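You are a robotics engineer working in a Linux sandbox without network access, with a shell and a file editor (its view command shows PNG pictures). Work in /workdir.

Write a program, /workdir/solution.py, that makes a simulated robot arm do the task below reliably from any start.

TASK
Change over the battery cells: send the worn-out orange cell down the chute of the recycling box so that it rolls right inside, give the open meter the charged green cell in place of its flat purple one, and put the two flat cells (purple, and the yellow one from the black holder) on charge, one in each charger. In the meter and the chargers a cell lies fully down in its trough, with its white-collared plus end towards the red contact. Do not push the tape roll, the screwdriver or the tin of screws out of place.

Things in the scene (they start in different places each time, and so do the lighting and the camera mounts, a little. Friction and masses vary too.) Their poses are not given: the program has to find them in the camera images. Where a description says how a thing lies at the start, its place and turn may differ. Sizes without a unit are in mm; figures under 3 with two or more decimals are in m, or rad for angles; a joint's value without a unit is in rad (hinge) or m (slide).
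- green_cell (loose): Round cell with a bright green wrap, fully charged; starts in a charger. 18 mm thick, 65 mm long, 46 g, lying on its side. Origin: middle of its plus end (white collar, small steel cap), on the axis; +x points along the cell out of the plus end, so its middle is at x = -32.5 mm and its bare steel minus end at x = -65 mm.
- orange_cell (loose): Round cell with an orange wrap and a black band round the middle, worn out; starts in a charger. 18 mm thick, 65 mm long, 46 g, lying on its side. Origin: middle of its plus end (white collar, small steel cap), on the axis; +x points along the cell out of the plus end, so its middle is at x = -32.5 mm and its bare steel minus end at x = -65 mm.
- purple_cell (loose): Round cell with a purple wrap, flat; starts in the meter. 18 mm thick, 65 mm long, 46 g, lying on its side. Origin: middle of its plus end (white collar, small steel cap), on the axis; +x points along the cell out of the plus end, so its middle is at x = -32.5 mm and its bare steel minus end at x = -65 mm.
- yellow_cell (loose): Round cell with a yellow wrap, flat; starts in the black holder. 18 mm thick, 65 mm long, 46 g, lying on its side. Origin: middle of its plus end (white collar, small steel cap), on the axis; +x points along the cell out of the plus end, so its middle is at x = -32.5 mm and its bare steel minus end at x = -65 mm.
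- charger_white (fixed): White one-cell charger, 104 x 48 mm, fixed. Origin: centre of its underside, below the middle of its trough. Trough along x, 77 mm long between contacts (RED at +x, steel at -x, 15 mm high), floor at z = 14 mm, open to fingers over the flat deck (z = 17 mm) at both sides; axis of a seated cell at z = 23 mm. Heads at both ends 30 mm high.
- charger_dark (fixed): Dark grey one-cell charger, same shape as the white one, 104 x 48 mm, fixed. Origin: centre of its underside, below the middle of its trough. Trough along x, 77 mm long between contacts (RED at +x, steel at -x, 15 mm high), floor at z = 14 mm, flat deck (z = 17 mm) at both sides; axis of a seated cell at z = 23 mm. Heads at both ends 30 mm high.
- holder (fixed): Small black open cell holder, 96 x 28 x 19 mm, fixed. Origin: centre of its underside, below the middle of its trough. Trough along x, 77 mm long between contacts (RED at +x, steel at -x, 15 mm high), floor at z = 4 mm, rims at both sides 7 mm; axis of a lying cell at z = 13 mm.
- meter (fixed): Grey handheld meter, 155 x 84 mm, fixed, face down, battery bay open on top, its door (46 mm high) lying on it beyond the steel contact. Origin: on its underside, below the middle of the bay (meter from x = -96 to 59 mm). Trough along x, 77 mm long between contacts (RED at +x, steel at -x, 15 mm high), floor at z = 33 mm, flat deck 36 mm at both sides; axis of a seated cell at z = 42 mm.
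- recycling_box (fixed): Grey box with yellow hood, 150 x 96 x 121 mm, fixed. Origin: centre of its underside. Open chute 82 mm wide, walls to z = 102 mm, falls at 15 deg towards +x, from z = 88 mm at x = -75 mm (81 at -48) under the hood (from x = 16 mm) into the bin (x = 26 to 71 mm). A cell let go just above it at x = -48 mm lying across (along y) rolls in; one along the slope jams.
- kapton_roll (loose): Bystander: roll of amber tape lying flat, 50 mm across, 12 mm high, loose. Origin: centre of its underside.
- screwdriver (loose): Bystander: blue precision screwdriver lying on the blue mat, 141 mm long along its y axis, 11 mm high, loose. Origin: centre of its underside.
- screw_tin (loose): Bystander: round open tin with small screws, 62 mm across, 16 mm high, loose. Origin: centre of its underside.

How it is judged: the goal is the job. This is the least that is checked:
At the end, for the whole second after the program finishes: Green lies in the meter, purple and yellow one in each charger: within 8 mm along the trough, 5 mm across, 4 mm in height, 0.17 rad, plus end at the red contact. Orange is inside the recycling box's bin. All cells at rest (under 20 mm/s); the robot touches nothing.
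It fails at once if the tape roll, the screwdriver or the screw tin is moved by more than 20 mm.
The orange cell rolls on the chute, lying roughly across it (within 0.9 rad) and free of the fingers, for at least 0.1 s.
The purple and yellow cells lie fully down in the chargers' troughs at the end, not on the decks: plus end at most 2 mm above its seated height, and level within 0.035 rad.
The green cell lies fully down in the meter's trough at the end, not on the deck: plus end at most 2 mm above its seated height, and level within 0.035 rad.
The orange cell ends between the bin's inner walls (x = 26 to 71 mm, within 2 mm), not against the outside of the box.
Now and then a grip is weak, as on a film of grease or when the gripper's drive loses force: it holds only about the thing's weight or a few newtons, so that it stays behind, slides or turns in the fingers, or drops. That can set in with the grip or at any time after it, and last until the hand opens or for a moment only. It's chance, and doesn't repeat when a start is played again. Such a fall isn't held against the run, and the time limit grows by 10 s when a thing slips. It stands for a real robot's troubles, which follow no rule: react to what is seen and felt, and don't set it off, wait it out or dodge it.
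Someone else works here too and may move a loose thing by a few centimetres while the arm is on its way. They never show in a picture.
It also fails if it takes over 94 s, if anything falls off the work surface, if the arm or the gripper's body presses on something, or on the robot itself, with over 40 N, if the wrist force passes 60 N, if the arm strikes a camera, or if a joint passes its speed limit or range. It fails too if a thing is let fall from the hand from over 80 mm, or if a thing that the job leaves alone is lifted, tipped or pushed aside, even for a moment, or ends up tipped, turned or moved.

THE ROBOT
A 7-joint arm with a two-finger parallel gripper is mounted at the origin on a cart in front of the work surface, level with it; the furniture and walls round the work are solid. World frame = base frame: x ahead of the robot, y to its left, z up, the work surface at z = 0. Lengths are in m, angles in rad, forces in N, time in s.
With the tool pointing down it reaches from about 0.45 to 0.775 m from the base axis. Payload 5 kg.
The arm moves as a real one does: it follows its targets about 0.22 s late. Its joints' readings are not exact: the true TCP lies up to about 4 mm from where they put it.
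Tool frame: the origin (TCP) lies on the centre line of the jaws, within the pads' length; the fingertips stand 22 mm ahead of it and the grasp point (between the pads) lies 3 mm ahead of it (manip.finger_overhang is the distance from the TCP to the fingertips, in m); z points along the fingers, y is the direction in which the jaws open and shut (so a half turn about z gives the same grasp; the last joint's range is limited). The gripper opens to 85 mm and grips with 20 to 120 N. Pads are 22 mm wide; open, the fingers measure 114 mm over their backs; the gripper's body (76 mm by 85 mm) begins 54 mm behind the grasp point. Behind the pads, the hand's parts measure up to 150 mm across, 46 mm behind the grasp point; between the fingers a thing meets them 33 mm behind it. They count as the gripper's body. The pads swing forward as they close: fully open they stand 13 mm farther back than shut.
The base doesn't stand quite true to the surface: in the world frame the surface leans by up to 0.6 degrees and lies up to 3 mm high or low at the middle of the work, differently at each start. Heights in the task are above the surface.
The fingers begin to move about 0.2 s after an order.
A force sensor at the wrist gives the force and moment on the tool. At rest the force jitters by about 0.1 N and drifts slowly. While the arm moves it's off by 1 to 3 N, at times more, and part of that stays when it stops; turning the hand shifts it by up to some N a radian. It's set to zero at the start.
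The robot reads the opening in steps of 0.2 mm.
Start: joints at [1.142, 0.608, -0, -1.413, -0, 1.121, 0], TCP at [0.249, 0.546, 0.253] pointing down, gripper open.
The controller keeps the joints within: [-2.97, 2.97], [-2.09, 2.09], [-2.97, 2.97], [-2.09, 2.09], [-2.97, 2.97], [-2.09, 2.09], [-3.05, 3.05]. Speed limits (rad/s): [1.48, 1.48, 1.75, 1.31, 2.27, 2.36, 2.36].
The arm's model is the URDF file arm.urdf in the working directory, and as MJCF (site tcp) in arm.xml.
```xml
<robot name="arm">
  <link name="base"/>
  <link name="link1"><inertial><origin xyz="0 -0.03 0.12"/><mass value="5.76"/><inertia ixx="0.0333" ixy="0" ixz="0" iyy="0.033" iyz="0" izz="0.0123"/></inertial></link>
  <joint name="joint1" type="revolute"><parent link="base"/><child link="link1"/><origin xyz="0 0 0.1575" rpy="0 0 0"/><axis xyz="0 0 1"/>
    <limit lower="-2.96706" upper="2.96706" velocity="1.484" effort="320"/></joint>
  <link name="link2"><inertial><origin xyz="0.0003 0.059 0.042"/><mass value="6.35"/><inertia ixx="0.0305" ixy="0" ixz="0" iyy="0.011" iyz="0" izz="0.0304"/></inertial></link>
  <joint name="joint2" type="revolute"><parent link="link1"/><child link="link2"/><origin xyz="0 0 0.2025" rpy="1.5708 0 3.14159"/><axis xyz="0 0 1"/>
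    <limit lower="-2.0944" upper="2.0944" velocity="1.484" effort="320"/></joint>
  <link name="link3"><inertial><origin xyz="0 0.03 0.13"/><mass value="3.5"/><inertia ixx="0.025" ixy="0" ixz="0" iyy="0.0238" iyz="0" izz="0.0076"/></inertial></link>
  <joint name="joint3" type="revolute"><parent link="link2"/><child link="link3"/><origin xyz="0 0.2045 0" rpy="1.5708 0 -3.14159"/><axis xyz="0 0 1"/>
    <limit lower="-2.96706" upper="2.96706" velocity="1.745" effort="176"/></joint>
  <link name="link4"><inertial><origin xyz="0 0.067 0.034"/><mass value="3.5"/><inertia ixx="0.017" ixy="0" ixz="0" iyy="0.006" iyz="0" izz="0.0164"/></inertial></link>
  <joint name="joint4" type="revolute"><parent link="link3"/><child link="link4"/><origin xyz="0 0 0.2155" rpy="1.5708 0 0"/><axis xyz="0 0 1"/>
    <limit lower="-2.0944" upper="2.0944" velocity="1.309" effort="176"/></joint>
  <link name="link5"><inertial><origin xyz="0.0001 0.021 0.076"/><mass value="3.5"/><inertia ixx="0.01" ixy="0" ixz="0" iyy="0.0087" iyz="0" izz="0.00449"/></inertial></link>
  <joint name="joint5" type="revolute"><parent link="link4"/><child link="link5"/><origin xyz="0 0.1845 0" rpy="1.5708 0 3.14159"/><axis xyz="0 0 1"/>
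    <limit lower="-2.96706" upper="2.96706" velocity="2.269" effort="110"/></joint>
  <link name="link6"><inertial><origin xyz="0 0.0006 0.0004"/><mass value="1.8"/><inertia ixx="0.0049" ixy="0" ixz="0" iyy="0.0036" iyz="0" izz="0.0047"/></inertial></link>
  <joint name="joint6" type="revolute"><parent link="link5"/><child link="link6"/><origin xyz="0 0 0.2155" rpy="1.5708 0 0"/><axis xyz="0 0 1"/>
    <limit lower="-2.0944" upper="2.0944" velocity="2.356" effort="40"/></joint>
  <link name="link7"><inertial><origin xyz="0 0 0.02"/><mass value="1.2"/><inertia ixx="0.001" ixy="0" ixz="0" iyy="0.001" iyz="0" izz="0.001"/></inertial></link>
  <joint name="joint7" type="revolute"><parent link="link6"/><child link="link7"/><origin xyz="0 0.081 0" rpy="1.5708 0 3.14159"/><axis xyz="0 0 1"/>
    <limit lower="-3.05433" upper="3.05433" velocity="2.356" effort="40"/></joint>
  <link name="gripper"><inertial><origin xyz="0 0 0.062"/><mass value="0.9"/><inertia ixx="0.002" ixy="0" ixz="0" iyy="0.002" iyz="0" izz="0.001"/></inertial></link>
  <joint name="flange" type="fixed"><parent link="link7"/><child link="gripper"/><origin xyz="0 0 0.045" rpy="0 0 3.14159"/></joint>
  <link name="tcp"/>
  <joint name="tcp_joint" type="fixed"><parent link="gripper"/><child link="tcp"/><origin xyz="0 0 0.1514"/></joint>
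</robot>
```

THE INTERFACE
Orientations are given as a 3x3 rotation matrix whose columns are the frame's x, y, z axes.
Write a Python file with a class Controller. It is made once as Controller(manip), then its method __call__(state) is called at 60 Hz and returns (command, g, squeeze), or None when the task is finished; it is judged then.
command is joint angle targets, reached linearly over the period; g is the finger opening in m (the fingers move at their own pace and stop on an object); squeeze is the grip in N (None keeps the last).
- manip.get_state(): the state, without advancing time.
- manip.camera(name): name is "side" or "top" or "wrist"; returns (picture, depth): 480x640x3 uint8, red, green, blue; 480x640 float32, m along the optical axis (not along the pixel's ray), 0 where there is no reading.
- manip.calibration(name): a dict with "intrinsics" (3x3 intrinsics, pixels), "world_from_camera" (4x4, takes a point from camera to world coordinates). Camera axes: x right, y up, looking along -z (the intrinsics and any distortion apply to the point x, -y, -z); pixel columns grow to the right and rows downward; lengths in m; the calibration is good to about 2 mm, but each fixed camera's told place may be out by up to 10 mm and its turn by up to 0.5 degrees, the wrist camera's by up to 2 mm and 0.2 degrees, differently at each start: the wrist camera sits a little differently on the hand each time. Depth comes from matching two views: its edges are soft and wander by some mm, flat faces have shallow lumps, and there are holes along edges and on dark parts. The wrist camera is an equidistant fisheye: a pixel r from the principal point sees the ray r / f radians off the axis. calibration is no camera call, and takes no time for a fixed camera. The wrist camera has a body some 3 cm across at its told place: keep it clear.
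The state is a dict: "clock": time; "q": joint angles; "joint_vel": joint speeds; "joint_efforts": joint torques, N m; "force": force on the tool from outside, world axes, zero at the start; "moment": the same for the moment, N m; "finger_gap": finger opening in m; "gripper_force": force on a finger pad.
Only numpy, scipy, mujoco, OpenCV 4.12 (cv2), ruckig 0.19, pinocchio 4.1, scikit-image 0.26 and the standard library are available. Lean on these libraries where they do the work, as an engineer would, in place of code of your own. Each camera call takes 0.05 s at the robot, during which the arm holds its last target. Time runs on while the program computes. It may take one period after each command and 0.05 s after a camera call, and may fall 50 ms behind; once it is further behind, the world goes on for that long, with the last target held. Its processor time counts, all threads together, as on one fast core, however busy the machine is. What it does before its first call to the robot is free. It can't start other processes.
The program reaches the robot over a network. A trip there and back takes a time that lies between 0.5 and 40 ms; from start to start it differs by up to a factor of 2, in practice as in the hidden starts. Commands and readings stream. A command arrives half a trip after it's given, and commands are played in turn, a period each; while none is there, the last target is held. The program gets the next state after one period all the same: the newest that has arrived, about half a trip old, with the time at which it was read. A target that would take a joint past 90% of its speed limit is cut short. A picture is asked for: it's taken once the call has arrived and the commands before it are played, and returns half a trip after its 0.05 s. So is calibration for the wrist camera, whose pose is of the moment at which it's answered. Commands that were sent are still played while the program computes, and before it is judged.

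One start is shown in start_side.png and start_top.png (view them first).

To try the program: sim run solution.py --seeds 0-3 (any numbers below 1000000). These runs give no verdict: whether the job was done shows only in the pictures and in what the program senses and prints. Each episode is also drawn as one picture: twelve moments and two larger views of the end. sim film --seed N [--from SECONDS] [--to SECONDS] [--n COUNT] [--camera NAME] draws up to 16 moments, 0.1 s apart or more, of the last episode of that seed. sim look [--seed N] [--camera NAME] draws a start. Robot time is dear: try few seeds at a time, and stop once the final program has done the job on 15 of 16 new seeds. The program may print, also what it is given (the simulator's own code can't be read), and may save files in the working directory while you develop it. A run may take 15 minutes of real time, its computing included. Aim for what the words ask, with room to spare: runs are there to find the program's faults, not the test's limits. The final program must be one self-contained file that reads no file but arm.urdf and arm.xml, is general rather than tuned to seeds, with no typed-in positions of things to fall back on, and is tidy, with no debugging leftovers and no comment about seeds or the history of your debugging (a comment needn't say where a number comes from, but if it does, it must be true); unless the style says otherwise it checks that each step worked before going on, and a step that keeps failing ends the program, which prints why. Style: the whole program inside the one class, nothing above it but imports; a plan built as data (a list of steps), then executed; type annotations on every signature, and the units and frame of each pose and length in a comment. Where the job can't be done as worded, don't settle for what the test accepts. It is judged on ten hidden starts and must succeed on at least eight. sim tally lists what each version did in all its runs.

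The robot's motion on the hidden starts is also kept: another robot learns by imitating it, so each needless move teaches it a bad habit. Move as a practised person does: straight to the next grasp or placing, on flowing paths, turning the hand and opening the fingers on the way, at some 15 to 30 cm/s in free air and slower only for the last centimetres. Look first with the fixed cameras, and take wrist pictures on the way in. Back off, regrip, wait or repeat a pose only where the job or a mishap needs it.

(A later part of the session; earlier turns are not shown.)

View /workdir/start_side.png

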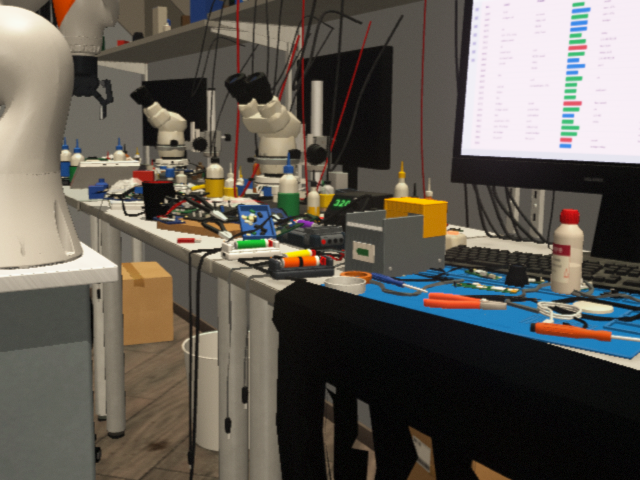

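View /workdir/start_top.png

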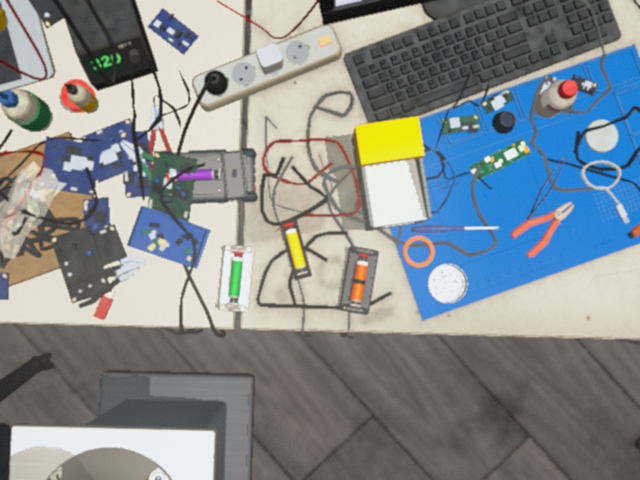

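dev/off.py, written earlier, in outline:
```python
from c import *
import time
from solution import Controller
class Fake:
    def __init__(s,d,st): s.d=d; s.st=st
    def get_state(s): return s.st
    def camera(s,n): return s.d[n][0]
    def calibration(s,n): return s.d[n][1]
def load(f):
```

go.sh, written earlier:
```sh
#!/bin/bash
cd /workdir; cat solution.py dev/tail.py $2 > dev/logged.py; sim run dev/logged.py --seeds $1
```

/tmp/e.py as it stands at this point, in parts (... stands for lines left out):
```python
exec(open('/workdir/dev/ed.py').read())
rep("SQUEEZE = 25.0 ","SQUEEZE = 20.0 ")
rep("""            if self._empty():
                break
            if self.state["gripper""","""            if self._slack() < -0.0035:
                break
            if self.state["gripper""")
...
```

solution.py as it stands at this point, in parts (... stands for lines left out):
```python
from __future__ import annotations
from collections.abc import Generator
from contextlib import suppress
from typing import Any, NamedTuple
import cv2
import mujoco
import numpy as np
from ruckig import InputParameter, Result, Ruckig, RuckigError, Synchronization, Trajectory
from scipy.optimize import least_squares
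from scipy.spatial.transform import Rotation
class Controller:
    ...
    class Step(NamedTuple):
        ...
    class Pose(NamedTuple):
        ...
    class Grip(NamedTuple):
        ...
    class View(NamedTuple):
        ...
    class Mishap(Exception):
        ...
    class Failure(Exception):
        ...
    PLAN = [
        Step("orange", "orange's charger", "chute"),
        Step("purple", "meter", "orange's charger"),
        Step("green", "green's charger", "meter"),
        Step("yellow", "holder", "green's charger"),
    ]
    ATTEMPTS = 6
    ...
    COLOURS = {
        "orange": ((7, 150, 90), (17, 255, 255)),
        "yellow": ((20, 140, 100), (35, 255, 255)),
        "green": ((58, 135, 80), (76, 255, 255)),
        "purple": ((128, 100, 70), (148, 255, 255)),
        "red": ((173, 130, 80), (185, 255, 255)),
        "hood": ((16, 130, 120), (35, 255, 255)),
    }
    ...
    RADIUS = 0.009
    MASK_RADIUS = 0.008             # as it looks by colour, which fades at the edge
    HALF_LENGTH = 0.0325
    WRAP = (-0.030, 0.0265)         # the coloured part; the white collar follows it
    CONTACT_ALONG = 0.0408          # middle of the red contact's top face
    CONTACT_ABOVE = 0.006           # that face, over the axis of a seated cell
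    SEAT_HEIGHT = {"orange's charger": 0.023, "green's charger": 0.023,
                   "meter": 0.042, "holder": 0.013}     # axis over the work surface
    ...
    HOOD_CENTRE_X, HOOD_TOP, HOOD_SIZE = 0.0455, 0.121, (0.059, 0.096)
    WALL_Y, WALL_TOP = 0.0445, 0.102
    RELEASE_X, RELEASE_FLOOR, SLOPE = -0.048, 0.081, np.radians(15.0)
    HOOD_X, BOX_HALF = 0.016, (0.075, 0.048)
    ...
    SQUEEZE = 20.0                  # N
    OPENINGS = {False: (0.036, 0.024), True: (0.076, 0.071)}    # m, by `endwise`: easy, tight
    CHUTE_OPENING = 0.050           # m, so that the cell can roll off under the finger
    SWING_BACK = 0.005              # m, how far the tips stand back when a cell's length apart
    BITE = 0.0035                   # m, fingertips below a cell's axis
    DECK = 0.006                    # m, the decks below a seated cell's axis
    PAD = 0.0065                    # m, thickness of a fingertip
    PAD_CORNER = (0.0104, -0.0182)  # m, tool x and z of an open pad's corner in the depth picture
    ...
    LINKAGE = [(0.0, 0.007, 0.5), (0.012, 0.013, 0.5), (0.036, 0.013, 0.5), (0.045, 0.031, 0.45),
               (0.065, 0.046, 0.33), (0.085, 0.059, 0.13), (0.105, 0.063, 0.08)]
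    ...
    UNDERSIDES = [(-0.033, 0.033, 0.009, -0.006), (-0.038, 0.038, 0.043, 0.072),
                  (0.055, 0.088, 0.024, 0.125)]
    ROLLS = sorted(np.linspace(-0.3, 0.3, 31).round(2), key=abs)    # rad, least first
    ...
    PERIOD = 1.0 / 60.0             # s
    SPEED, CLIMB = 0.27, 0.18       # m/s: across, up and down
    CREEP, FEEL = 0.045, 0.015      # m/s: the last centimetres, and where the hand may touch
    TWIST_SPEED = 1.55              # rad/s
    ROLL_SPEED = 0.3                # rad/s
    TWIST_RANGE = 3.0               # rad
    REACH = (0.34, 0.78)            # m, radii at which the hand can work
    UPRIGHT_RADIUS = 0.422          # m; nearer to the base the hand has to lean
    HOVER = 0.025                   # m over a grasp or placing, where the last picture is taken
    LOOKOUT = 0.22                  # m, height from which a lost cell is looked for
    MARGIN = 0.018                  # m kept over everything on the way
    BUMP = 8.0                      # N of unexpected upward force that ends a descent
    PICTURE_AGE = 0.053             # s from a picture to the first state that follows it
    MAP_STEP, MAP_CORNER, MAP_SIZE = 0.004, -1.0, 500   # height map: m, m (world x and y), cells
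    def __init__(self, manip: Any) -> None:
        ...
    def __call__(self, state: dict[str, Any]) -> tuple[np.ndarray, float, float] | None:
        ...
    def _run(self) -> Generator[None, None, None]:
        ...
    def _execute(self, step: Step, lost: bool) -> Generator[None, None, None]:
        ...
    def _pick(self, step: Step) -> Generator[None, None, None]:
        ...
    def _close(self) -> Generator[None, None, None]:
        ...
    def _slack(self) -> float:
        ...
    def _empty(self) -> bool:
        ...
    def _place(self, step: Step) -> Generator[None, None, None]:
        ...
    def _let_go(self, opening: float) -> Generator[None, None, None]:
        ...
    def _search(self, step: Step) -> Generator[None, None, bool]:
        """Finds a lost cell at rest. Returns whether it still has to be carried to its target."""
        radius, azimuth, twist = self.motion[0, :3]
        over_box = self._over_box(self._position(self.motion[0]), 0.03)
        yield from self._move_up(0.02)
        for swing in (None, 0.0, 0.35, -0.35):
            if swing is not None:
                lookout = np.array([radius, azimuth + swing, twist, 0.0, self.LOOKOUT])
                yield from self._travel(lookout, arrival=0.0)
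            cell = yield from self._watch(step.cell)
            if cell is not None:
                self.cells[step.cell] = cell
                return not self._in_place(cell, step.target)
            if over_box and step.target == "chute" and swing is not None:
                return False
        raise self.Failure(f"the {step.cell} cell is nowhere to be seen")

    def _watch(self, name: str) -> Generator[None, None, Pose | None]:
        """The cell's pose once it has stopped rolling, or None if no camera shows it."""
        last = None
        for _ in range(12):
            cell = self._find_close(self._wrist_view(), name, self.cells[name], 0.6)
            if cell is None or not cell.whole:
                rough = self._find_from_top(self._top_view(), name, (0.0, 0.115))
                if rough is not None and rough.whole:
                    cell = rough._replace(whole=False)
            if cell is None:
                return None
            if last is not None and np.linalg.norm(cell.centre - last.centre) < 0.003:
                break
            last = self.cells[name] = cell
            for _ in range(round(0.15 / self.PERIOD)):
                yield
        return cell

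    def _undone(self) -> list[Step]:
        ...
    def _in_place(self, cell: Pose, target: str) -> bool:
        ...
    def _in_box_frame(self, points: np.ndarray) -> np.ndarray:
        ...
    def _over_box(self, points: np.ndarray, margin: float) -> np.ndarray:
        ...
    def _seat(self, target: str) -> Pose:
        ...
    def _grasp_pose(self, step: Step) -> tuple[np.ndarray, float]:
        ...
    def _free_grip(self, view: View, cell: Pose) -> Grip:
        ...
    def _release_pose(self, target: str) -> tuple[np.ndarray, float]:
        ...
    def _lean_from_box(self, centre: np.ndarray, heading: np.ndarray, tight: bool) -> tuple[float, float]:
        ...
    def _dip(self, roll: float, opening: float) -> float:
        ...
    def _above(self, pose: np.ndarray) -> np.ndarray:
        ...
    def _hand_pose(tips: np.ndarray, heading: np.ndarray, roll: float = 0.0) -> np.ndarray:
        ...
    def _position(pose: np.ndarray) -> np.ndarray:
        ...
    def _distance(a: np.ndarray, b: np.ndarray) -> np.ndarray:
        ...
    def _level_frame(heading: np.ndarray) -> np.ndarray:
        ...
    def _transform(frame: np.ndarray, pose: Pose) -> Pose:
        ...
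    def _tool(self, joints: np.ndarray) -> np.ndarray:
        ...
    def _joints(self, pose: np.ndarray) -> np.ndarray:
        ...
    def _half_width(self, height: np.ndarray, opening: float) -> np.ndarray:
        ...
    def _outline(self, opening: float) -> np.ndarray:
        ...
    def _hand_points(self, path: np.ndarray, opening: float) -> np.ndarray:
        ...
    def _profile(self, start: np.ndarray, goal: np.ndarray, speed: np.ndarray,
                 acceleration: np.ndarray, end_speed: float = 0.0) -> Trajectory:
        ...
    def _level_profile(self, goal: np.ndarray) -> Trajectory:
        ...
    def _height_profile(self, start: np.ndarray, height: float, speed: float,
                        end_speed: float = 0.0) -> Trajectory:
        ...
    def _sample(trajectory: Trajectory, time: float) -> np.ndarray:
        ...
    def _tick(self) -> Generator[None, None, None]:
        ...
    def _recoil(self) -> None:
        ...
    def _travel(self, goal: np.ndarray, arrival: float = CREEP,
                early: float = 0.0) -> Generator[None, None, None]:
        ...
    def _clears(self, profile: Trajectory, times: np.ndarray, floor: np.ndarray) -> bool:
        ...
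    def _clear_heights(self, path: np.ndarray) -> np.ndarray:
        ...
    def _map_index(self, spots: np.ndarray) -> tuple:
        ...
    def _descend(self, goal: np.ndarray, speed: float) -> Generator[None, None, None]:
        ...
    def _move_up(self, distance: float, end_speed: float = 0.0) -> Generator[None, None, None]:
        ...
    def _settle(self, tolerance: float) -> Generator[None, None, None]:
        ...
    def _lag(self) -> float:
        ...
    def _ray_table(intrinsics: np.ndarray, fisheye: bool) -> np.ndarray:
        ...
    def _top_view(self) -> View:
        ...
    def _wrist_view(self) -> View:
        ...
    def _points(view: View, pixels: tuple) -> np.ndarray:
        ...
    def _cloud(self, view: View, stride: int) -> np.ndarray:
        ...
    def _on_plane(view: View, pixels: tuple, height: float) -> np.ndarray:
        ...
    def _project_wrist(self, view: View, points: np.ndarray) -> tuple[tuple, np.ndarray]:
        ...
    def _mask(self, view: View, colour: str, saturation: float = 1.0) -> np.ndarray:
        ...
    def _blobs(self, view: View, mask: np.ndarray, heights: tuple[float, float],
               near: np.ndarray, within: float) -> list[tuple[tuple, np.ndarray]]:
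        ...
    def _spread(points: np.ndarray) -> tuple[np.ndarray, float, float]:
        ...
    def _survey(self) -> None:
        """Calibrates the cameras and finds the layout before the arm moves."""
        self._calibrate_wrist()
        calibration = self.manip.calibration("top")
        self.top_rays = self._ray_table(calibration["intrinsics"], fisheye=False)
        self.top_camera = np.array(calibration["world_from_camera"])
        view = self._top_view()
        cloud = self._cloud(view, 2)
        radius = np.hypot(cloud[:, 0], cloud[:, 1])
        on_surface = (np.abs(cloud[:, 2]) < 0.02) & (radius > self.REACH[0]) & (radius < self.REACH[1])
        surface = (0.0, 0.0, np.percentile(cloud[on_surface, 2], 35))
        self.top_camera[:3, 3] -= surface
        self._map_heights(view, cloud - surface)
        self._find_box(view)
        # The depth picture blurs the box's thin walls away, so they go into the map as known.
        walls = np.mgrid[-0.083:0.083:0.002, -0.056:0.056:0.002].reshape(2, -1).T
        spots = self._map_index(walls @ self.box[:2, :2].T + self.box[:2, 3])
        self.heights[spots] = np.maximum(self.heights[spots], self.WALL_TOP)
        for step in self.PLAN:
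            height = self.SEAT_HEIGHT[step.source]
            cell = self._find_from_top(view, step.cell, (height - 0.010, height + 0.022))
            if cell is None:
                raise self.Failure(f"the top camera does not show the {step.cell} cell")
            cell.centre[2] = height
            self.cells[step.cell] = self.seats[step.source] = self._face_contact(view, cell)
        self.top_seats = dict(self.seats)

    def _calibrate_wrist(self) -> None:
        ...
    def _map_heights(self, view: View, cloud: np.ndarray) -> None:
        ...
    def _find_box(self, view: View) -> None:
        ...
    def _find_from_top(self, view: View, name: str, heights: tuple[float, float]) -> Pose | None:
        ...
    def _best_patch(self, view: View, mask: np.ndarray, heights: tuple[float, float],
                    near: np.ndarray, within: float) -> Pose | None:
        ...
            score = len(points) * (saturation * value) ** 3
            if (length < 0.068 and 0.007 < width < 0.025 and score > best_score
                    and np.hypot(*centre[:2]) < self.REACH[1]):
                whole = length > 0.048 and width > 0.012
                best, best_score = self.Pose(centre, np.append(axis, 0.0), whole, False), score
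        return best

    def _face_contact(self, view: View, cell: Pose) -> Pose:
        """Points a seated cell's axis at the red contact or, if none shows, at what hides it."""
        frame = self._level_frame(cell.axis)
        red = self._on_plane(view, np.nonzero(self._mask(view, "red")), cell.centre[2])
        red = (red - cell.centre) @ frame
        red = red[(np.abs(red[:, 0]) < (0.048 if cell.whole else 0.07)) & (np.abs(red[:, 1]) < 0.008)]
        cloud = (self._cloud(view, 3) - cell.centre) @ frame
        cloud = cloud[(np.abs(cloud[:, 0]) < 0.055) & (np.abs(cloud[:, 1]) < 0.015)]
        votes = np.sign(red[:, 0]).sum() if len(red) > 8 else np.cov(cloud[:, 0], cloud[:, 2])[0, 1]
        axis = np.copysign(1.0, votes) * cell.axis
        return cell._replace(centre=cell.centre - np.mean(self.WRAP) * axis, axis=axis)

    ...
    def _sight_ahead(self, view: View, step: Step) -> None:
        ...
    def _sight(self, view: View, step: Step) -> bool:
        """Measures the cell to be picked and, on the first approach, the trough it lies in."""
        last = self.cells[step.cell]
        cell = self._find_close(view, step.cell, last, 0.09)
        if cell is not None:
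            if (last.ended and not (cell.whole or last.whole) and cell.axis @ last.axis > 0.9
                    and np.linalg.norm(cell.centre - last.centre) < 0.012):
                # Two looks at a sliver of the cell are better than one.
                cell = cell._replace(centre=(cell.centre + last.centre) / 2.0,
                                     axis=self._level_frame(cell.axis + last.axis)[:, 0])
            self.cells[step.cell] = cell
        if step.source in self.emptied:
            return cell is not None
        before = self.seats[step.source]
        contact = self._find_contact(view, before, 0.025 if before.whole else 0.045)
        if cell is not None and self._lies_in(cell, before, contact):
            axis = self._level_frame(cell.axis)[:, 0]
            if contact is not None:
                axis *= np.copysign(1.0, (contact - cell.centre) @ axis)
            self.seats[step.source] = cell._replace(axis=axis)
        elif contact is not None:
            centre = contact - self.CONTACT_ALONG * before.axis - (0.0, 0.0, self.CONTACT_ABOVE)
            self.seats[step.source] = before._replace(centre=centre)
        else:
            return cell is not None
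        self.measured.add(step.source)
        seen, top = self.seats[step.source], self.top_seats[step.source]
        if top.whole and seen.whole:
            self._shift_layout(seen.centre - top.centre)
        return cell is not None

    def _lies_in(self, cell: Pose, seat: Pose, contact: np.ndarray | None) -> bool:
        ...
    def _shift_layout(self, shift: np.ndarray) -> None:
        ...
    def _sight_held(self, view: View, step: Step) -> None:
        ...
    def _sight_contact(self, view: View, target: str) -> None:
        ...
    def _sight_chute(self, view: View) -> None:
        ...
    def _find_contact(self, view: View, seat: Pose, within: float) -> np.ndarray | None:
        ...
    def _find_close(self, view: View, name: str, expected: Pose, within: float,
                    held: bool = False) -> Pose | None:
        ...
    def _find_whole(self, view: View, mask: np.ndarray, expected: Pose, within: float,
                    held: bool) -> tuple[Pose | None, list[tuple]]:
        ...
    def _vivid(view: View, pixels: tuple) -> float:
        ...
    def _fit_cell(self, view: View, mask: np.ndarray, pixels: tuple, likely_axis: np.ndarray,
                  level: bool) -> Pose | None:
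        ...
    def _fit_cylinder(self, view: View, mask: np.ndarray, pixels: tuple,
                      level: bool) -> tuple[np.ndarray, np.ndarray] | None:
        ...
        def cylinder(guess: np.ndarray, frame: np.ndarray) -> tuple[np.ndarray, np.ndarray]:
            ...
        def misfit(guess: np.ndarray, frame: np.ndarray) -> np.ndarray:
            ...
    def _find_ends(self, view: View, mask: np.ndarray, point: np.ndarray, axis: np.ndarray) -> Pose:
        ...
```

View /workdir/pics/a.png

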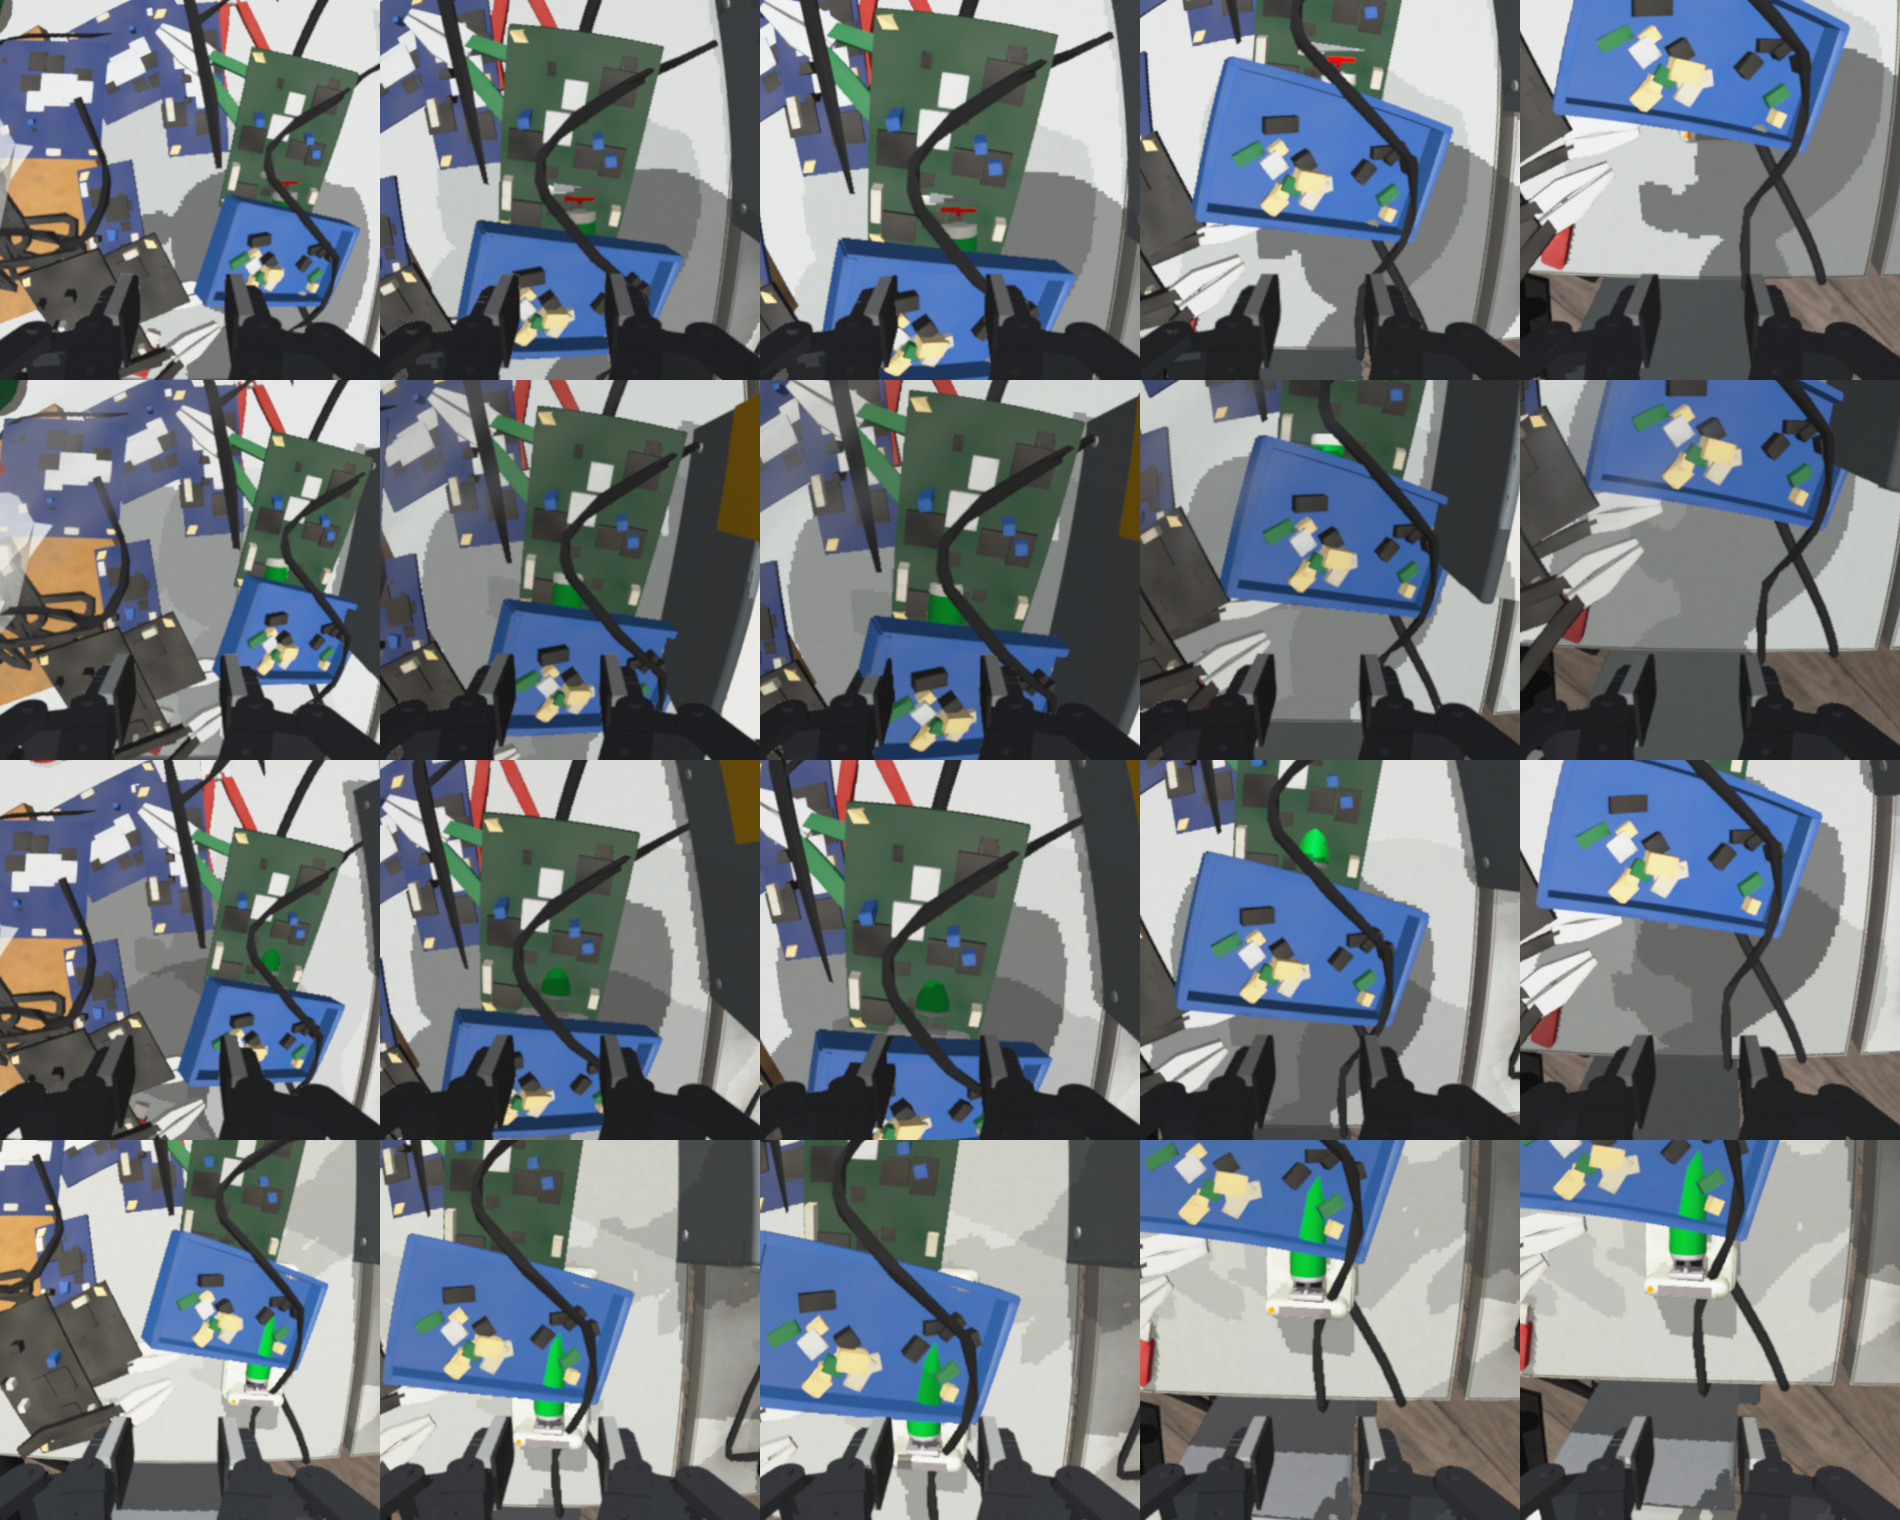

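```bash
cd /workdir && cat > dev/v19.py <<'E'
from off import *
K={7:(.5,-.087),25:(.41,-.105),201:(.49,-.069),105:(.495,-.078)}
rows=[]
for s in K:
    c,d=load(f'data/start{s}.pkl')
    with __import__('contextlib').suppress(c.Failure): c._survey()
    h=pickle.load(open(f'data/hid{s}.pkl','rb')); row=[]
    for p in h['pics']:
        v=c.View(*p); e=c.Pose(np.array([*K[s],.023]),np.array([1.,0,0]),False,False)
        r=c._find_close(v,'green',e,.09); k=c._find_contact(v,e._replace(centre=e.centre-(.025,0,0)),.045)
        print(s,ps(r),None if k is None else (k*1e3).round(1))
    for p in [h['top']]+h['pics'][1:4]:
        v=c.View(*p); px=np.nonzero(v.depth>0); P=c._points(v,px); rgb=cv2.cvtColor(v.hsv,cv2.COLOR_HSV2BGR)[px]
        i=((K[s][0]+.04-P[:,0])*3000).astype(int); j=((K[s][1]+.06-P[:,1])*3000).astype(int)
        im=np.zeros((420,360,3),'u1'); r=3 if p is h['top'] else 1
        for o in np.argsort(P[:,2]):
            if 0<=i[o]<420 and 0<=j[o]<360 and P[o,2]<.06: im[max(i[o]-r,0):i[o]+r+1,max(j[o]-r,0):j[o]+r+1]=rgb[o]
        row.append(im)
    rows.append(np.hstack(row))
cv2.imwrite('pics/a.png',np.vstack(rows))
E
python dev/v19.py
```

View /workdir/pics/a.png

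```text
7 (520.1 -87.8 24.4 y-0.131 p-0.000 -E) None
7 (521.7 -87.1 24.6 y-0.086 p-0.000 -E) None
7 (521.6 -87.4 24.6 y-0.118 p0.000 -E) None
7 (501.4 -84.8 24.3 y-0.252 p-0.000 --) None
7 (498.6 -84.0 24.5 y-0.310 p-0.000 --) None
25 (429.1 -99.1 22.6 y-0.069 p-0.000 -E) None
25 (428.2 -98.4 22.7 y-0.035 p-0.000 -E) None
25 (428.3 -98.6 22.4 y-0.038 p-0.000 -E) None
25 (428.1 -98.5 22.6 y-0.042 p-0.000 -E) None
25 (428.2 -98.1 22.8 y-0.027 p-0.000 -E) None
201 (468.5 -67.1 21.2 y-0.060 p-0.000 -E) None
201 (468.8 -66.6 20.7 y-0.099 p0.000 -E) None
201 (468.6 -67.9 20.7 y-0.020 p-0.000 -E) None
201 (468.1 -68.7 21.1 y0.025 p0.000 -E) None
201 None None
105 None None
105 (458.8 -86.0 24.9 y0.008 p0.000 -E) [498.7 -85.1  31.3]
105 (459.2 -86.4 24.5 y0.048 p-0.000 -E) [498.9 -84.6  31.1]
105 None None
105 None None
```

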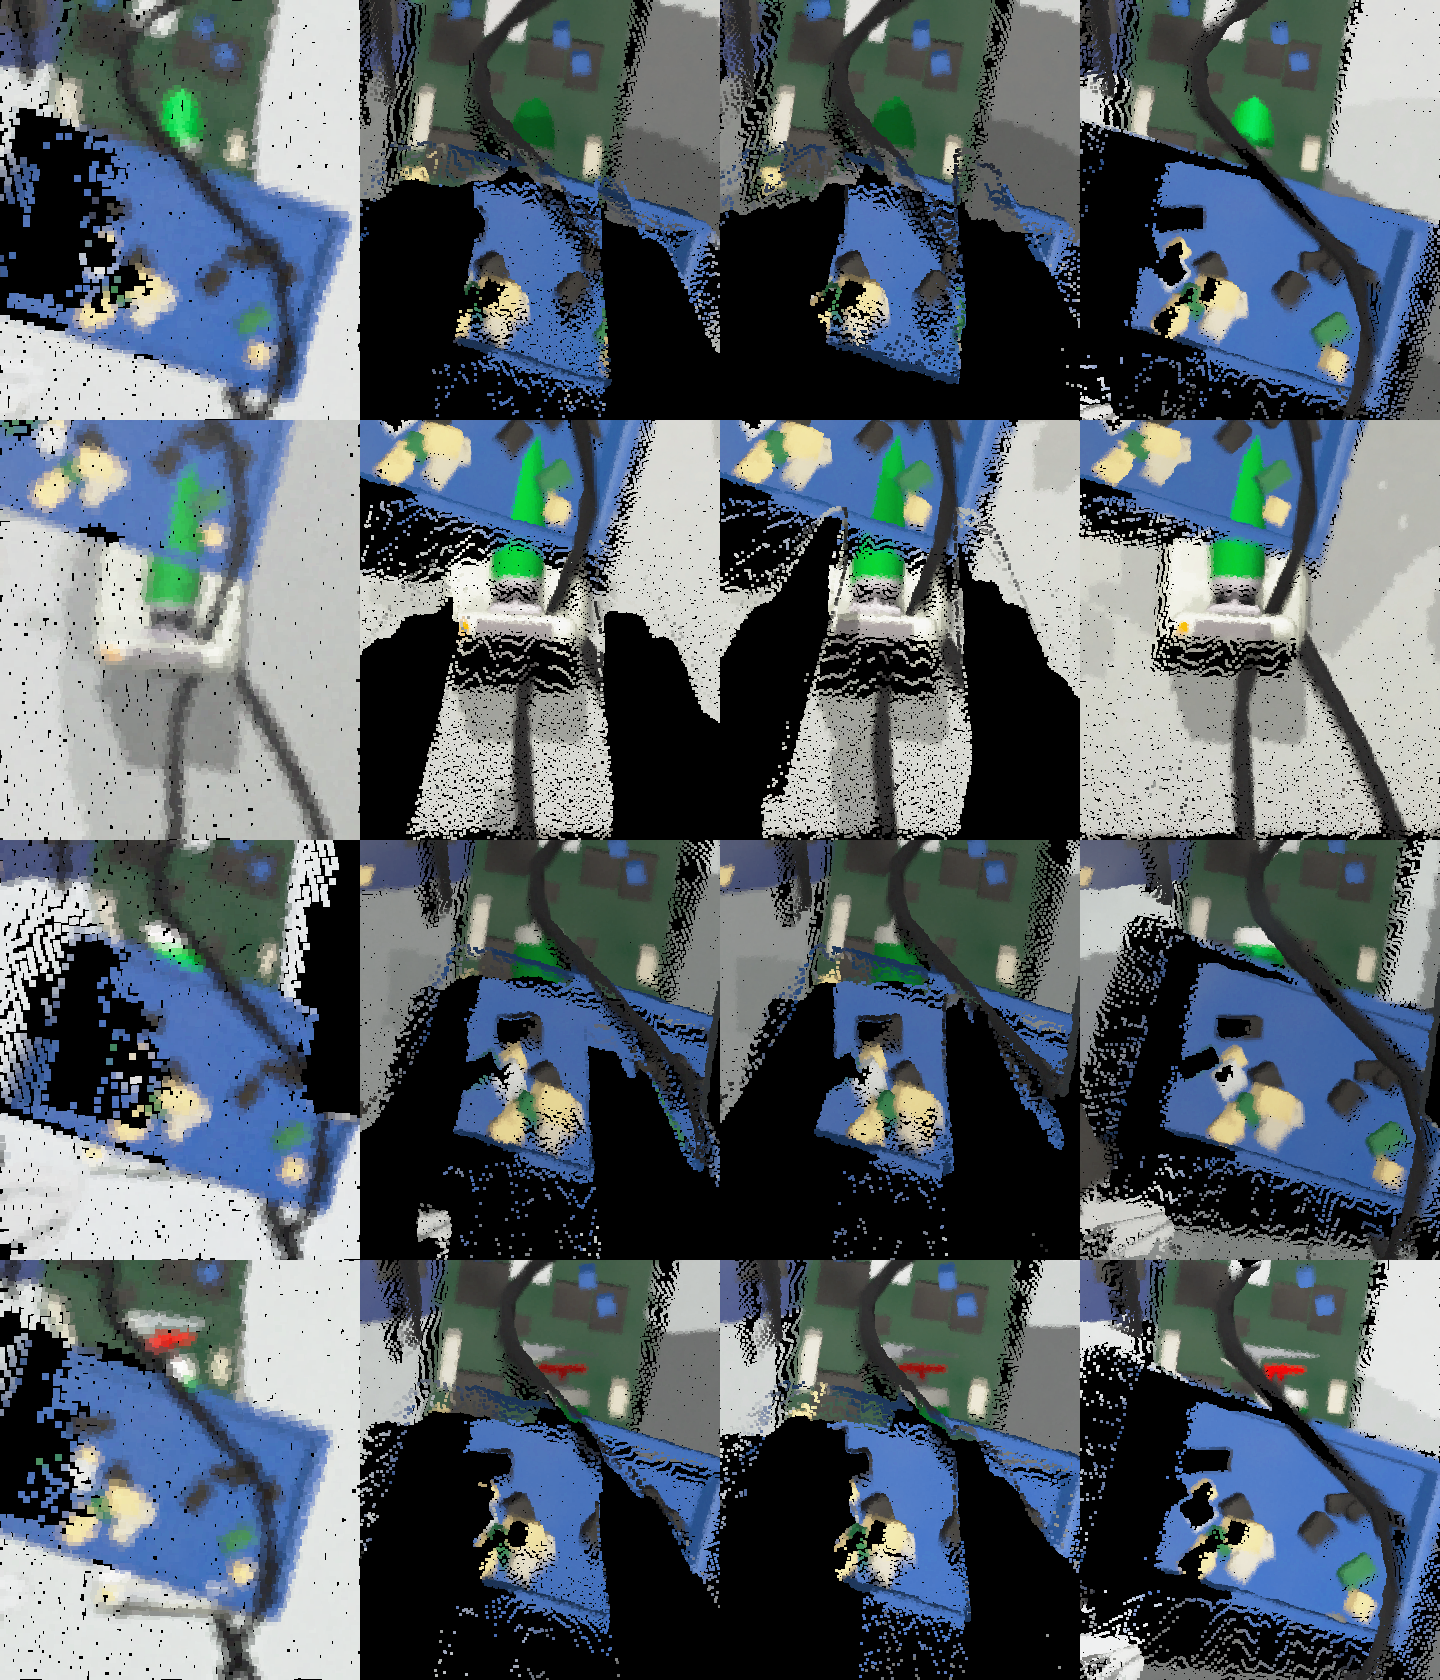

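```bash
cd /workdir && cat > dev/v20.py <<'E'
from off import *
import contextlib
for s in [105,201,7,19,25,30,0,1,3,5,8,9,115,125,130,131,132,133]:
    c,d=load(f'data/start{s}.pkl')
    with contextlib.suppress(c.Failure): c._survey()
    v=c._top_view(); out=[]
    for n in ('green','orange','red'):
        k,lab,st,ce=cv2.connectedComponentsWithStats(c._mask(v,n))
        for i in range(1,k):
            if not 4<=st[i,4]<150: continue
            px=np.nonzero((lab==i)&(v.depth>0))
            if not len(px[0]): continue
            p=np.median(c._points(v,px),axis=0); h=np.median(v.hsv[px],axis=0)
            if .34<np.hypot(*p[:2])<.78 and .018<p[2]<.06 and all(np.linalg.norm((p-q.centre)[:2])>.06 for q in c.cells.values()):
                out.append('%s n%d %s S%d V%d'%(n,st[i,4],(p*1e3).round(),h[1],h[2]))
    print(s,out)
E
python dev/v20.py
```

```text
105 ['orange n8 [691.  67.  21.] S164 V144', 'orange n4 [668.  85.  21.] S167 V154', 'orange n16 [596. 164.  21.] S156 V124', 'orange n9 [594. 144.  28.] S164 V162', 'orange n7 [591. 149.  31.] S164 V135', 'orange n4 [586. 136.  40.] S163 V177', 'red n6 [ 622. -261.   19.] S181 V151', 'red n28 [592. 144.  33.] S199 V132', 'red n22 [591. 202.  21.] S184 V130', 'red n30 [ 520. -363.   19.] S157 V151', 'red n35 [509. -73.  35.] S175 V194', 'red n13 [469. 225.  44.] S166 V114', 'red n6 [465. 197.  59.] S152 V167']
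201 ['green n17 [491. -70.  49.] S201 V192', 'orange n30 [583. 159.  26.] S156 V137', 'orange n9 [581. 133.  41.] S166 V164', 'orange n11 [577. 134.  43.] S162 V143', 'red n4 [700. 139.  25.] S153 V120', 'red n31 [579. 136.  42.] S200 V135']
7 ['orange n9 [677.  50.  39.] S167 V142', 'orange n22 [584. 150.  28.] S157 V132', 'orange n9 [583. 131.  33.] S163 V161', 'orange n4 [579. 138.  38.] S168 V135', 'orange n8 [575. 125.  44.] S158 V159', 'red n29 [580. 130.  37.] S198 V131', 'red n8 [564. -48.  36.] S137 V146', 'red n16 [ 511. -377.   22.] S155 V147']
19 ['red n73 [695.  77.  34.] S152 V220', 'red n145 [671. 102.  22.] S152 V222', 'red n29 [585. 144.  39.] S145 V134', 'red n18 [584. 200.  22.] S146 V137', 'red n15 [ 516. -365.   24.] S161 V158']
25 ['orange n6 [571. 124.  33.] S161 V183', 'red n6 [687. 127.  24.] S136 V130', 'red n80 [676.  58.  41.] S157 V233', 'red n37 [570. 128.  30.] S170 V142', 'red n4 [554. -53.  41.] S133 V168', 'red n8 [544. 110.  55.] S147 V185', 'red n12 [ 503. -380.   25.] S156 V175']
30 ['orange n4 [668.  46.  24.] S154 V188', 'red n62 [682.  60.  23.] S152 V221', 'red n31 [570. 128.  26.] S156 V118', 'red n24 [567. 180.  20.] S168 V133', 'red n4 [ 509. -381.   29.] S136 V142', 'red n8 [445. 200.  46.] S163 V116', 'red n10 [442. 179.  59.] S138 V169']
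0 ['orange n4 [685.  50.  29.] S171 V135', 'orange n8 [590. 128.  38.] S165 V167', 'orange n21 [591. 153.  22.] S158 V146', 'orange n13 [587. 134.  28.] S164 V161', 'red n7 [709. 135.  19.] S138 V134', 'red n32 [589. 133.  33.] S193 V147', 'red n15 [558. 116.  57.] S153 V163', 'red n32 [ 518. -377.   21.] S171 V170', 'red n6 [464. 204.  53.] S161 V131']
1 ['green n80 [635. 126.  58.] S153 V81', 'orange n5 [669.  62.  26.] S176 V183', 'orange n7 [645.  80.  27.] S173 V142', 'orange n5 [581. 136.  30.] S151 V212', 'orange n52 [576. 167.  20.] S155 V156', 'orange n10 [573. 137.  41.] S164 V175', 'orange n14 [570. 141.  35.] S161 V150', 'orange n4 [499.  78.  20.] S151 V212', 'orange n5 [488.  74.  22.] S151 V212', 'red n5 [691. 144.  22.] S159 V137', 'red n31 [572. 140.  42.] S197 V133', 'red n21 [572. 197.  21.] S179 V152', 'red n5 [555. -37.  32.] S134 V166', 'red n22 [ 504. -364.   20.] S162 V161']
3 ['orange n4 [678.  44.  24.] S168 V119', 'orange n16 [582. 147.  20.] S153 V150', 'orange n4 [582. 134.  33.] S161 V153', 'orange n8 [581. 123.  35.] S156 V163', 'orange n6 [577. 126.  38.] S155 V156', 'red n69 [730. 205.  47.] S159 V92', 'red n4 [700. 124.  24.] S132 V128', 'red n98 [690.  58.  34.] S159 V228', 'red n29 [579. 124.  38.] S190 V141', 'red n5 [567. -55.  27.] S139 V136', 'red n16 [549. 109.  55.] S154 V176', 'red n8 [ 506. -384.   20.] S146 V152', 'red n8 [454. 198.  48.] S164 V127', 'red n6 [452. 176.  59.] S157 V174']
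5 ['orange n5 [672.  42.  47.] S184 V132', 'orange n4 [652.  63.  24.] S168 V130', 'orange n8 [582. 123.  41.] S159 V151', 'orange n11 [584. 148.  24.] S155 V120', 'red n31 [581. 128.  39.] S194 V127', 'red n25 [581. 186.  20.] S178 V130', 'red n9 [ 566. -366.   22.] S159 V155', 'red n4 [563. -52.  41.] S138 V142', 'red n15 [548. 113.  60.] S159 V161']
8 ['green n4 [581. -43.  32.] S137 V141', 'orange n7 [674.  41.  45.] S181 V154', 'orange n5 [655.  64.  26.] S179 V162', 'orange n11 [583. 142.  20.] S156 V130', 'orange n5 [582. 121.  31.] S162 V155', 'red n35 [580. 125.  35.] S199 V140', 'red n69 [ 528. -379.   19.] S154 V154', 'red n10 [ 544. -277.   19.] S140 V145']
9 ['orange n6 [661.  66.  38.] S163 V124', 'orange n9 [594. 131.  27.] S165 V150', 'orange n11 [589. 132.  33.] S161 V145', 'orange n4 [472. 226.  37.] S159 V131', 'red n83 [700.  66.  24.] S165 V227', 'red n30 [593. 136.  30.] S197 V120', 'red n13 [561. 117.  57.] S156 V150', 'red n13 [470. 213.  42.] S166 V105', 'red n5 [470. 224.  41.] S164 V103']
115 ['orange n7 [670.  44.  44.] S168 V165', 'orange n6 [646.  62.  27.] S166 V136', 'red n95 [686.  60.  28.] S160 V236', 'red n14 [ 608. -275.   18.] S180 V156', 'red n35 [576. 128.  32.] S180 V137', 'red n5 [559. -53.  39.] S144 V146', 'red n7 [549. 111.  56.] S137 V165', 'red n12 [ 501. -377.   27.] S160 V146', 'red n4 [452. 202.  47.] S165 V128']
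125 ['red n110 [677.  57.  37.] S155 V233', 'red n141 [649.  80.  31.] S155 V235', 'red n27 [570. 128.  36.] S158 V135', 'red n22 [569. 182.  21.] S155 V138', 'red n11 [538. 111.  57.] S143 V164', 'red n14 [447. 206.  45.] S154 V113']
130 ['orange n4 [670.  49.  54.] S171 V157', 'orange n5 [652.  73.  22.] S173 V135', 'orange n19 [582. 154.  25.] S156 V134', 'orange n8 [579. 129.  43.] S160 V158', 'orange n4 [581. 164.  22.] S152 V134', 'orange n4 [577. 142.  29.] S153 V144', 'orange n7 [575. 131.  34.] S163 V165', 'red n33 [579. 134.  37.] S192 V121', 'red n14 [578. 187.  24.] S171 V137', 'red n6 [566. -44.  36.] S143 V154']
131 ['green n4 [576. -41.  36.] S135 V142', 'orange n5 [646.  63.  25.] S166 V123', 'orange n5 [578. 146.  26.] S157 V119', 'orange n8 [579. 128.  29.] S161 V154', 'red n28 [576. 127.  34.] S198 V126', 'red n9 [560. -51.  33.] S137 V145', 'red n10 [544. 113.  56.] S158 V155', 'red n37 [ 514. -380.   18.] S160 V161', 'red n11 [453. 206.  46.] S166 V94']
132 ['orange n8 [682.  44.  28.] S181 V181', 'orange n8 [657.  58.  26.] S169 V182', 'orange n34 [589. 144.  20.] S160 V162', 'orange n9 [587. 118.  37.] S158 V166', 'orange n13 [583. 123.  30.] S165 V177', 'red n4 [704. 125.  22.] S143 V136', 'red n117 [697.  61.  24.] S164 V225', 'red n31 [585. 123.  33.] S198 V139', 'red n8 [572. -55.  25.] S143 V158', 'red n4 [ 483. -264.   21.] S133 V140']
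133 ['green n148 [643. 121.  58.] S141 V97', 'green n6 [626. 126.  45.] S136 V91', 'green n6 [624. 136.  37.] S136 V83', 'red n85 [722. 184.  50.] S142 V111', 'red n88 [697.  68.  32.] S160 V232', 'red n36 [588. 134.  32.] S163 V130', 'red n10 [ 515. -371.   19.] S138 V166', 'red n11 [461. 192.  59.] S143 V176']
```

```bash
cd /workdir && cat > /tmp/e.py <<'E'
exec(open('/workdir/dev/ed.py').read())
rep("""            if cell is None:
                raise self.Failure(f"the top camera does not show the {step.cell} cell")
            cell.centre[2] = height
            self.cells[step.cell] = self.seats[step.source] = self._face_contact(view, cell)
        self.top_seats""","""            if cell is not None:
                cell.centre[2] = height
                self.cells[step.cell] = self.seats[step.source] = self._face_contact(view, cell)
        for step in self.PLAN:
            if step.cell not in self.cells:
                self.cells[step.cell] = self.seats[step.source] = self._find_covered(view, step)
        self.top_seats""")
rep("""    def _face_contact(""","""    def _find_covered(self, view: View, step: Step) -> Pose:
        \"\"\"Where to look for a cell under clutter: at a vivid speck of its wrap or its contact.

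        Until the wrist camera knows better, it is taken to lie like the nearest other cell.
        \"\"\"
        height, leads = self.SEAT_HEIGHT[step.source], []
        others = list(self.cells.values())
        count, labels = cv2.connectedComponents(self._mask(view, step.cell) | self._mask(view, "red"))
        rows, columns = np.nonzero((labels > 0) & (view.depth > 0.0))
        for label in range(1, count):
            member = labels[rows, columns] == label
            pixels = rows[member], columns[member]
            if not (others and 6 <= member.sum() <= 100):
                continue
            speck = self._on_plane(view, pixels, height + self.RADIUS).mean(axis=0)
            distances = [np.linalg.norm((speck - other.centre)[:2]) for other in others]
            over_seat = np.median(self._points(view, pixels)[:, 2]) - height
            vividness = np.prod(np.median(view.hsv[pixels], axis=0)[1:] / 255.0)
            if 0.06 < min(distances) < 0.30 and 0.0 < over_seat < 0.035 and vividness > 0.4:
                axis = others[np.argmin(distances)].axis
                centre = speck - 0.01 * axis - (0.0, 0.0, self.RADIUS)
                leads.append((vividness, self.Pose(centre, axis, whole=False, ended=False)))
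        if not leads:
            raise self.Failure(f"the top camera shows no trace of the {step.cell} cell")
        return max(leads, key=lambda lead: lead[0])[1]

    def _face_contact(""")
save()
E
python /tmp/e.py; python - <<'E'
import sys; sys.path.insert(0,'dev')
from off import *
for s in (105,201):
    c,d=load(f'data/start{s}.pkl'); t=time.process_time(); c._survey(); print(time.process_time()-t,{k:ps(p) for k,p in c.cells.items()})
E
dev/go.sh 105; dev/go.sh 201
```

```text
0.09288670099999985 {'orange': '(394.8 -273.0 23.0 y0.007 p-0.000 W-)', 'purple': '(560.5 -422.4 42.0 y1.547 p0.000 W-)', 'yellow': '(392.1 -376.7 13.0 y0.050 p-0.000 W-)', 'green': '(499.0 -73.2 23.0 y0.007 p-0.000 --)'}
0.12823782300000008 {'orange': '(386.9 -376.1 23.0 y-0.066 p-0.000 W-)', 'purple': '(552.4 -435.9 42.0 y1.661 p0.000 W-)', 'yellow': '(413.1 -303.0 13.0 y0.085 p-0.000 W-)', 'green': '(483.6 -66.9 23.0 y0.085 p-0.000 --)'}
seed 105: ran (30.01 s, 0.26 s of it while the program computed)
  peaks (forces smoothed over 0.04 s; joint_speed as a share of its limit): {'wrist_N': 6.98, 'joint_speed': 0.65}
  printed:
    4.02 #1 orange  (386.6 -287.0 26.3 y0.040 p0.000 -E)
    4.02 #1 purple  (555.6 -432.8 43.8 y1.590 p0.009 WE)
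    4.62 #2 orange  (385.6 -286.7 24.7 y0.029 p-0.005 WE)
    7.39 #3 orange held (0.2 0.1 -3.7 y-0.005 p0.009 WE)
    7.39    chute [-0.   1.9 -0.2]
    8.95 #4 orange  None
    10.27 #5 purple  (554.3 -434.3 43.4 y1.596 p-0.005 WE)
    13.28 #6 purple held (-0.2 0.1 -2.7 y0.009 p-0.003 WE)
    13.28    seat (385.6 -286.7 24.7 y0.029 p0.000 WE) -> (385.3 -286.7 24.7 y0.035 p0.000 WE)
    14.72 #7 purple  (385.2 -286.3 24.8 y0.034 p-0.007 WE)
    15.65 #8 green  (459.5 -79.6 24.9 y-0.205 p0.000 -E)
    16.57 #9 green  (459.1 -85.7 25.1 y0.010 p-0.000 -E)
    19.36 #10 green held (1.5 0.3 -4.8 y0.005 p0.061 WE)
    20.20 #11 green held (1.4 0.1 -4.8 y-0.003 p0.063 WE)
    20.20    seat (554.3 -434.3 43.4 y1.596 p0.000 WE) -> (554.4 -433.8 43.4 y1.589 p0.000 WE)
    21.64 #12 green  (554.3 -433.9 42.6 y1.596 p-0.004 WE)
    23.12 #13 yellow  (384.4 -390.8 15.4 y0.084 p-0.009 WE)
    26.39 #14 yellow held (-0.1 0.2 -2.8 y0.005 p0.004 WE)
    26.39    seat (460.7 -82.8 25.0 y-0.098 p0.000 -E) -> (459.2 -82.5 25.0 y-0.072 p0.000 -E)
    27.83 #15 yellow  (458.8 -85.8 24.1 y0.020 p0.000 -E)
    All four cells are in place.
    /workdir/data/run_1799219237632392435
seed 105 drawn, picture: /workdir/pics/film_119_105.png
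1 run
seed 201: ran (32.47 s, 0.28 s of it while the program computed)
  peaks (forces smoothed over 0.04 s; joint_speed as a share of its limit): {'wrist_N': 6.96, 'joint_speed': 0.65}
  printed:
    4.37 #1 orange  (385.8 -382.6 18.3 y-0.056 p-0.000 -E)
    4.37 #1 purple  (552.6 -440.3 36.8 y1.667 p0.014 WE)
    5.02 #2 orange  (387.6 -380.9 18.8 y-0.070 p-0.003 WE)
    7.79 #3 orange held (-0.1 0.2 -2.7 y-0.009 p-0.001 WE)
    7.79    chute [-0.  -0.4  1.1]
    9.28 #4 orange  None
    10.88 #5 purple  (554.5 -439.1 37.9 y1.668 p0.010 WE)
    13.86 #6 purple held (-0.6 0.2 -2.6 y-0.000 p-0.005 WE)
    13.86    seat (387.6 -380.9 18.8 y-0.070 p0.000 WE) -> (388.6 -380.8 18.8 y-0.049 p0.000 WE)
    15.30 #7 purple  (388.8 -381.0 18.8 y-0.057 p0.006 WE)
    16.65 #8 green  None
    17.44 #9 green  (469.4 -67.4 21.1 y-0.057 p-0.000 -E)
    18.77 #10 green  (468.5 -67.6 20.2 y-0.027 p-0.000 -E)
    18.77    roll -0.08 0.024
    21.70 #11 green held (-0.2 0.2 -3.4 y0.001 p0.003 WE)
    22.52 #12 green held (0.2 0.1 -3.3 y0.003 p0.007 WE)
    22.52    seat (554.5 -439.1 37.9 y1.668 p0.000 WE) -> (554.7 -439.8 37.9 y1.649 p0.000 WE)
    23.97 #13 green  (554.4 -440.0 37.7 y1.669 p0.008 WE)
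    25.55 #14 yellow  (413.3 -307.9 9.3 y0.104 p0.002 WE)
    28.82 #15 yellow held (-0.3 0.2 -3.0 y0.002 p-0.004 WE)
    28.82    seat (469.2 -67.5 20.7 y-0.042 p0.000 -E) -> no contact
    28.82    roll -0.08 0.016756
    30.27 #16 yellow  (469.3 -67.3 20.5 y-0.032 p-0.000 -E)
    All four cells are in place.
    /workdir/data/run_1799219300519073332
seed 201 drawn, picture: /workdir/pics/film_120_201.png
1 run
```

```bash
cd /workdir && cat > /tmp/e.py <<'E'
exec(open('/workdir/dev/ed.py').read())
rep("""                # Two looks at a sliver of the cell are better than one.
                cell = cell._replace(centre=(cell.centre + last.centre) / 2.0,
                                     axis=self._level_frame(cell.axis + last.axis)[:, 0])""",
"""                # Two looks at a sliver of the cell are better than one; the closer counts more.
                cell = cell._replace(centre=(2.0 * cell.centre + last.centre) / 3.0,
                                     axis=self._level_frame(2.0 * cell.axis + last.axis)[:, 0])""")
save()
E
python /tmp/e.py; awk 'length>110' solution.py; sim run solution.py --seeds 210-213
```

```text
seed 210: ran (27.94 s)
  peaks (forces smoothed over 0.04 s; joint_speed as a share of its limit): {'wrist_N': 8.83, 'joint_speed': 0.65}
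  printed:
    All four cells are in place.
seed 211: ran (27.82 s)
  peaks (forces smoothed over 0.04 s; joint_speed as a share of its limit): {'wrist_N': 7.86, 'joint_speed': 0.65}
  printed:
    All four cells are in place.
seed 212: ran (30.18 s)
  peaks (forces smoothed over 0.04 s; joint_speed as a share of its limit): {'wrist_N': 8.87, 'joint_speed': 0.65}
  printed:
    At 23.0 s, yellow cell: it slipped from the fingers.
    All four cells are in place.
seed 213: ran (28.32 s)
  peaks (forces smoothed over 0.04 s; joint_speed as a share of its limit): {'wrist_N': 8.53, 'joint_speed': 0.65}
  printed:
    All four cells are in place.
seed 210 drawn, picture: /workdir/pics/film_124_210.png
seed 211 drawn, picture: /workdir/pics/film_124_211.png
seed 212 drawn, picture: /workdir/pics/film_124_212.png
seed 213 drawn, picture: /workdir/pics/film_124_213.png
4 run
```

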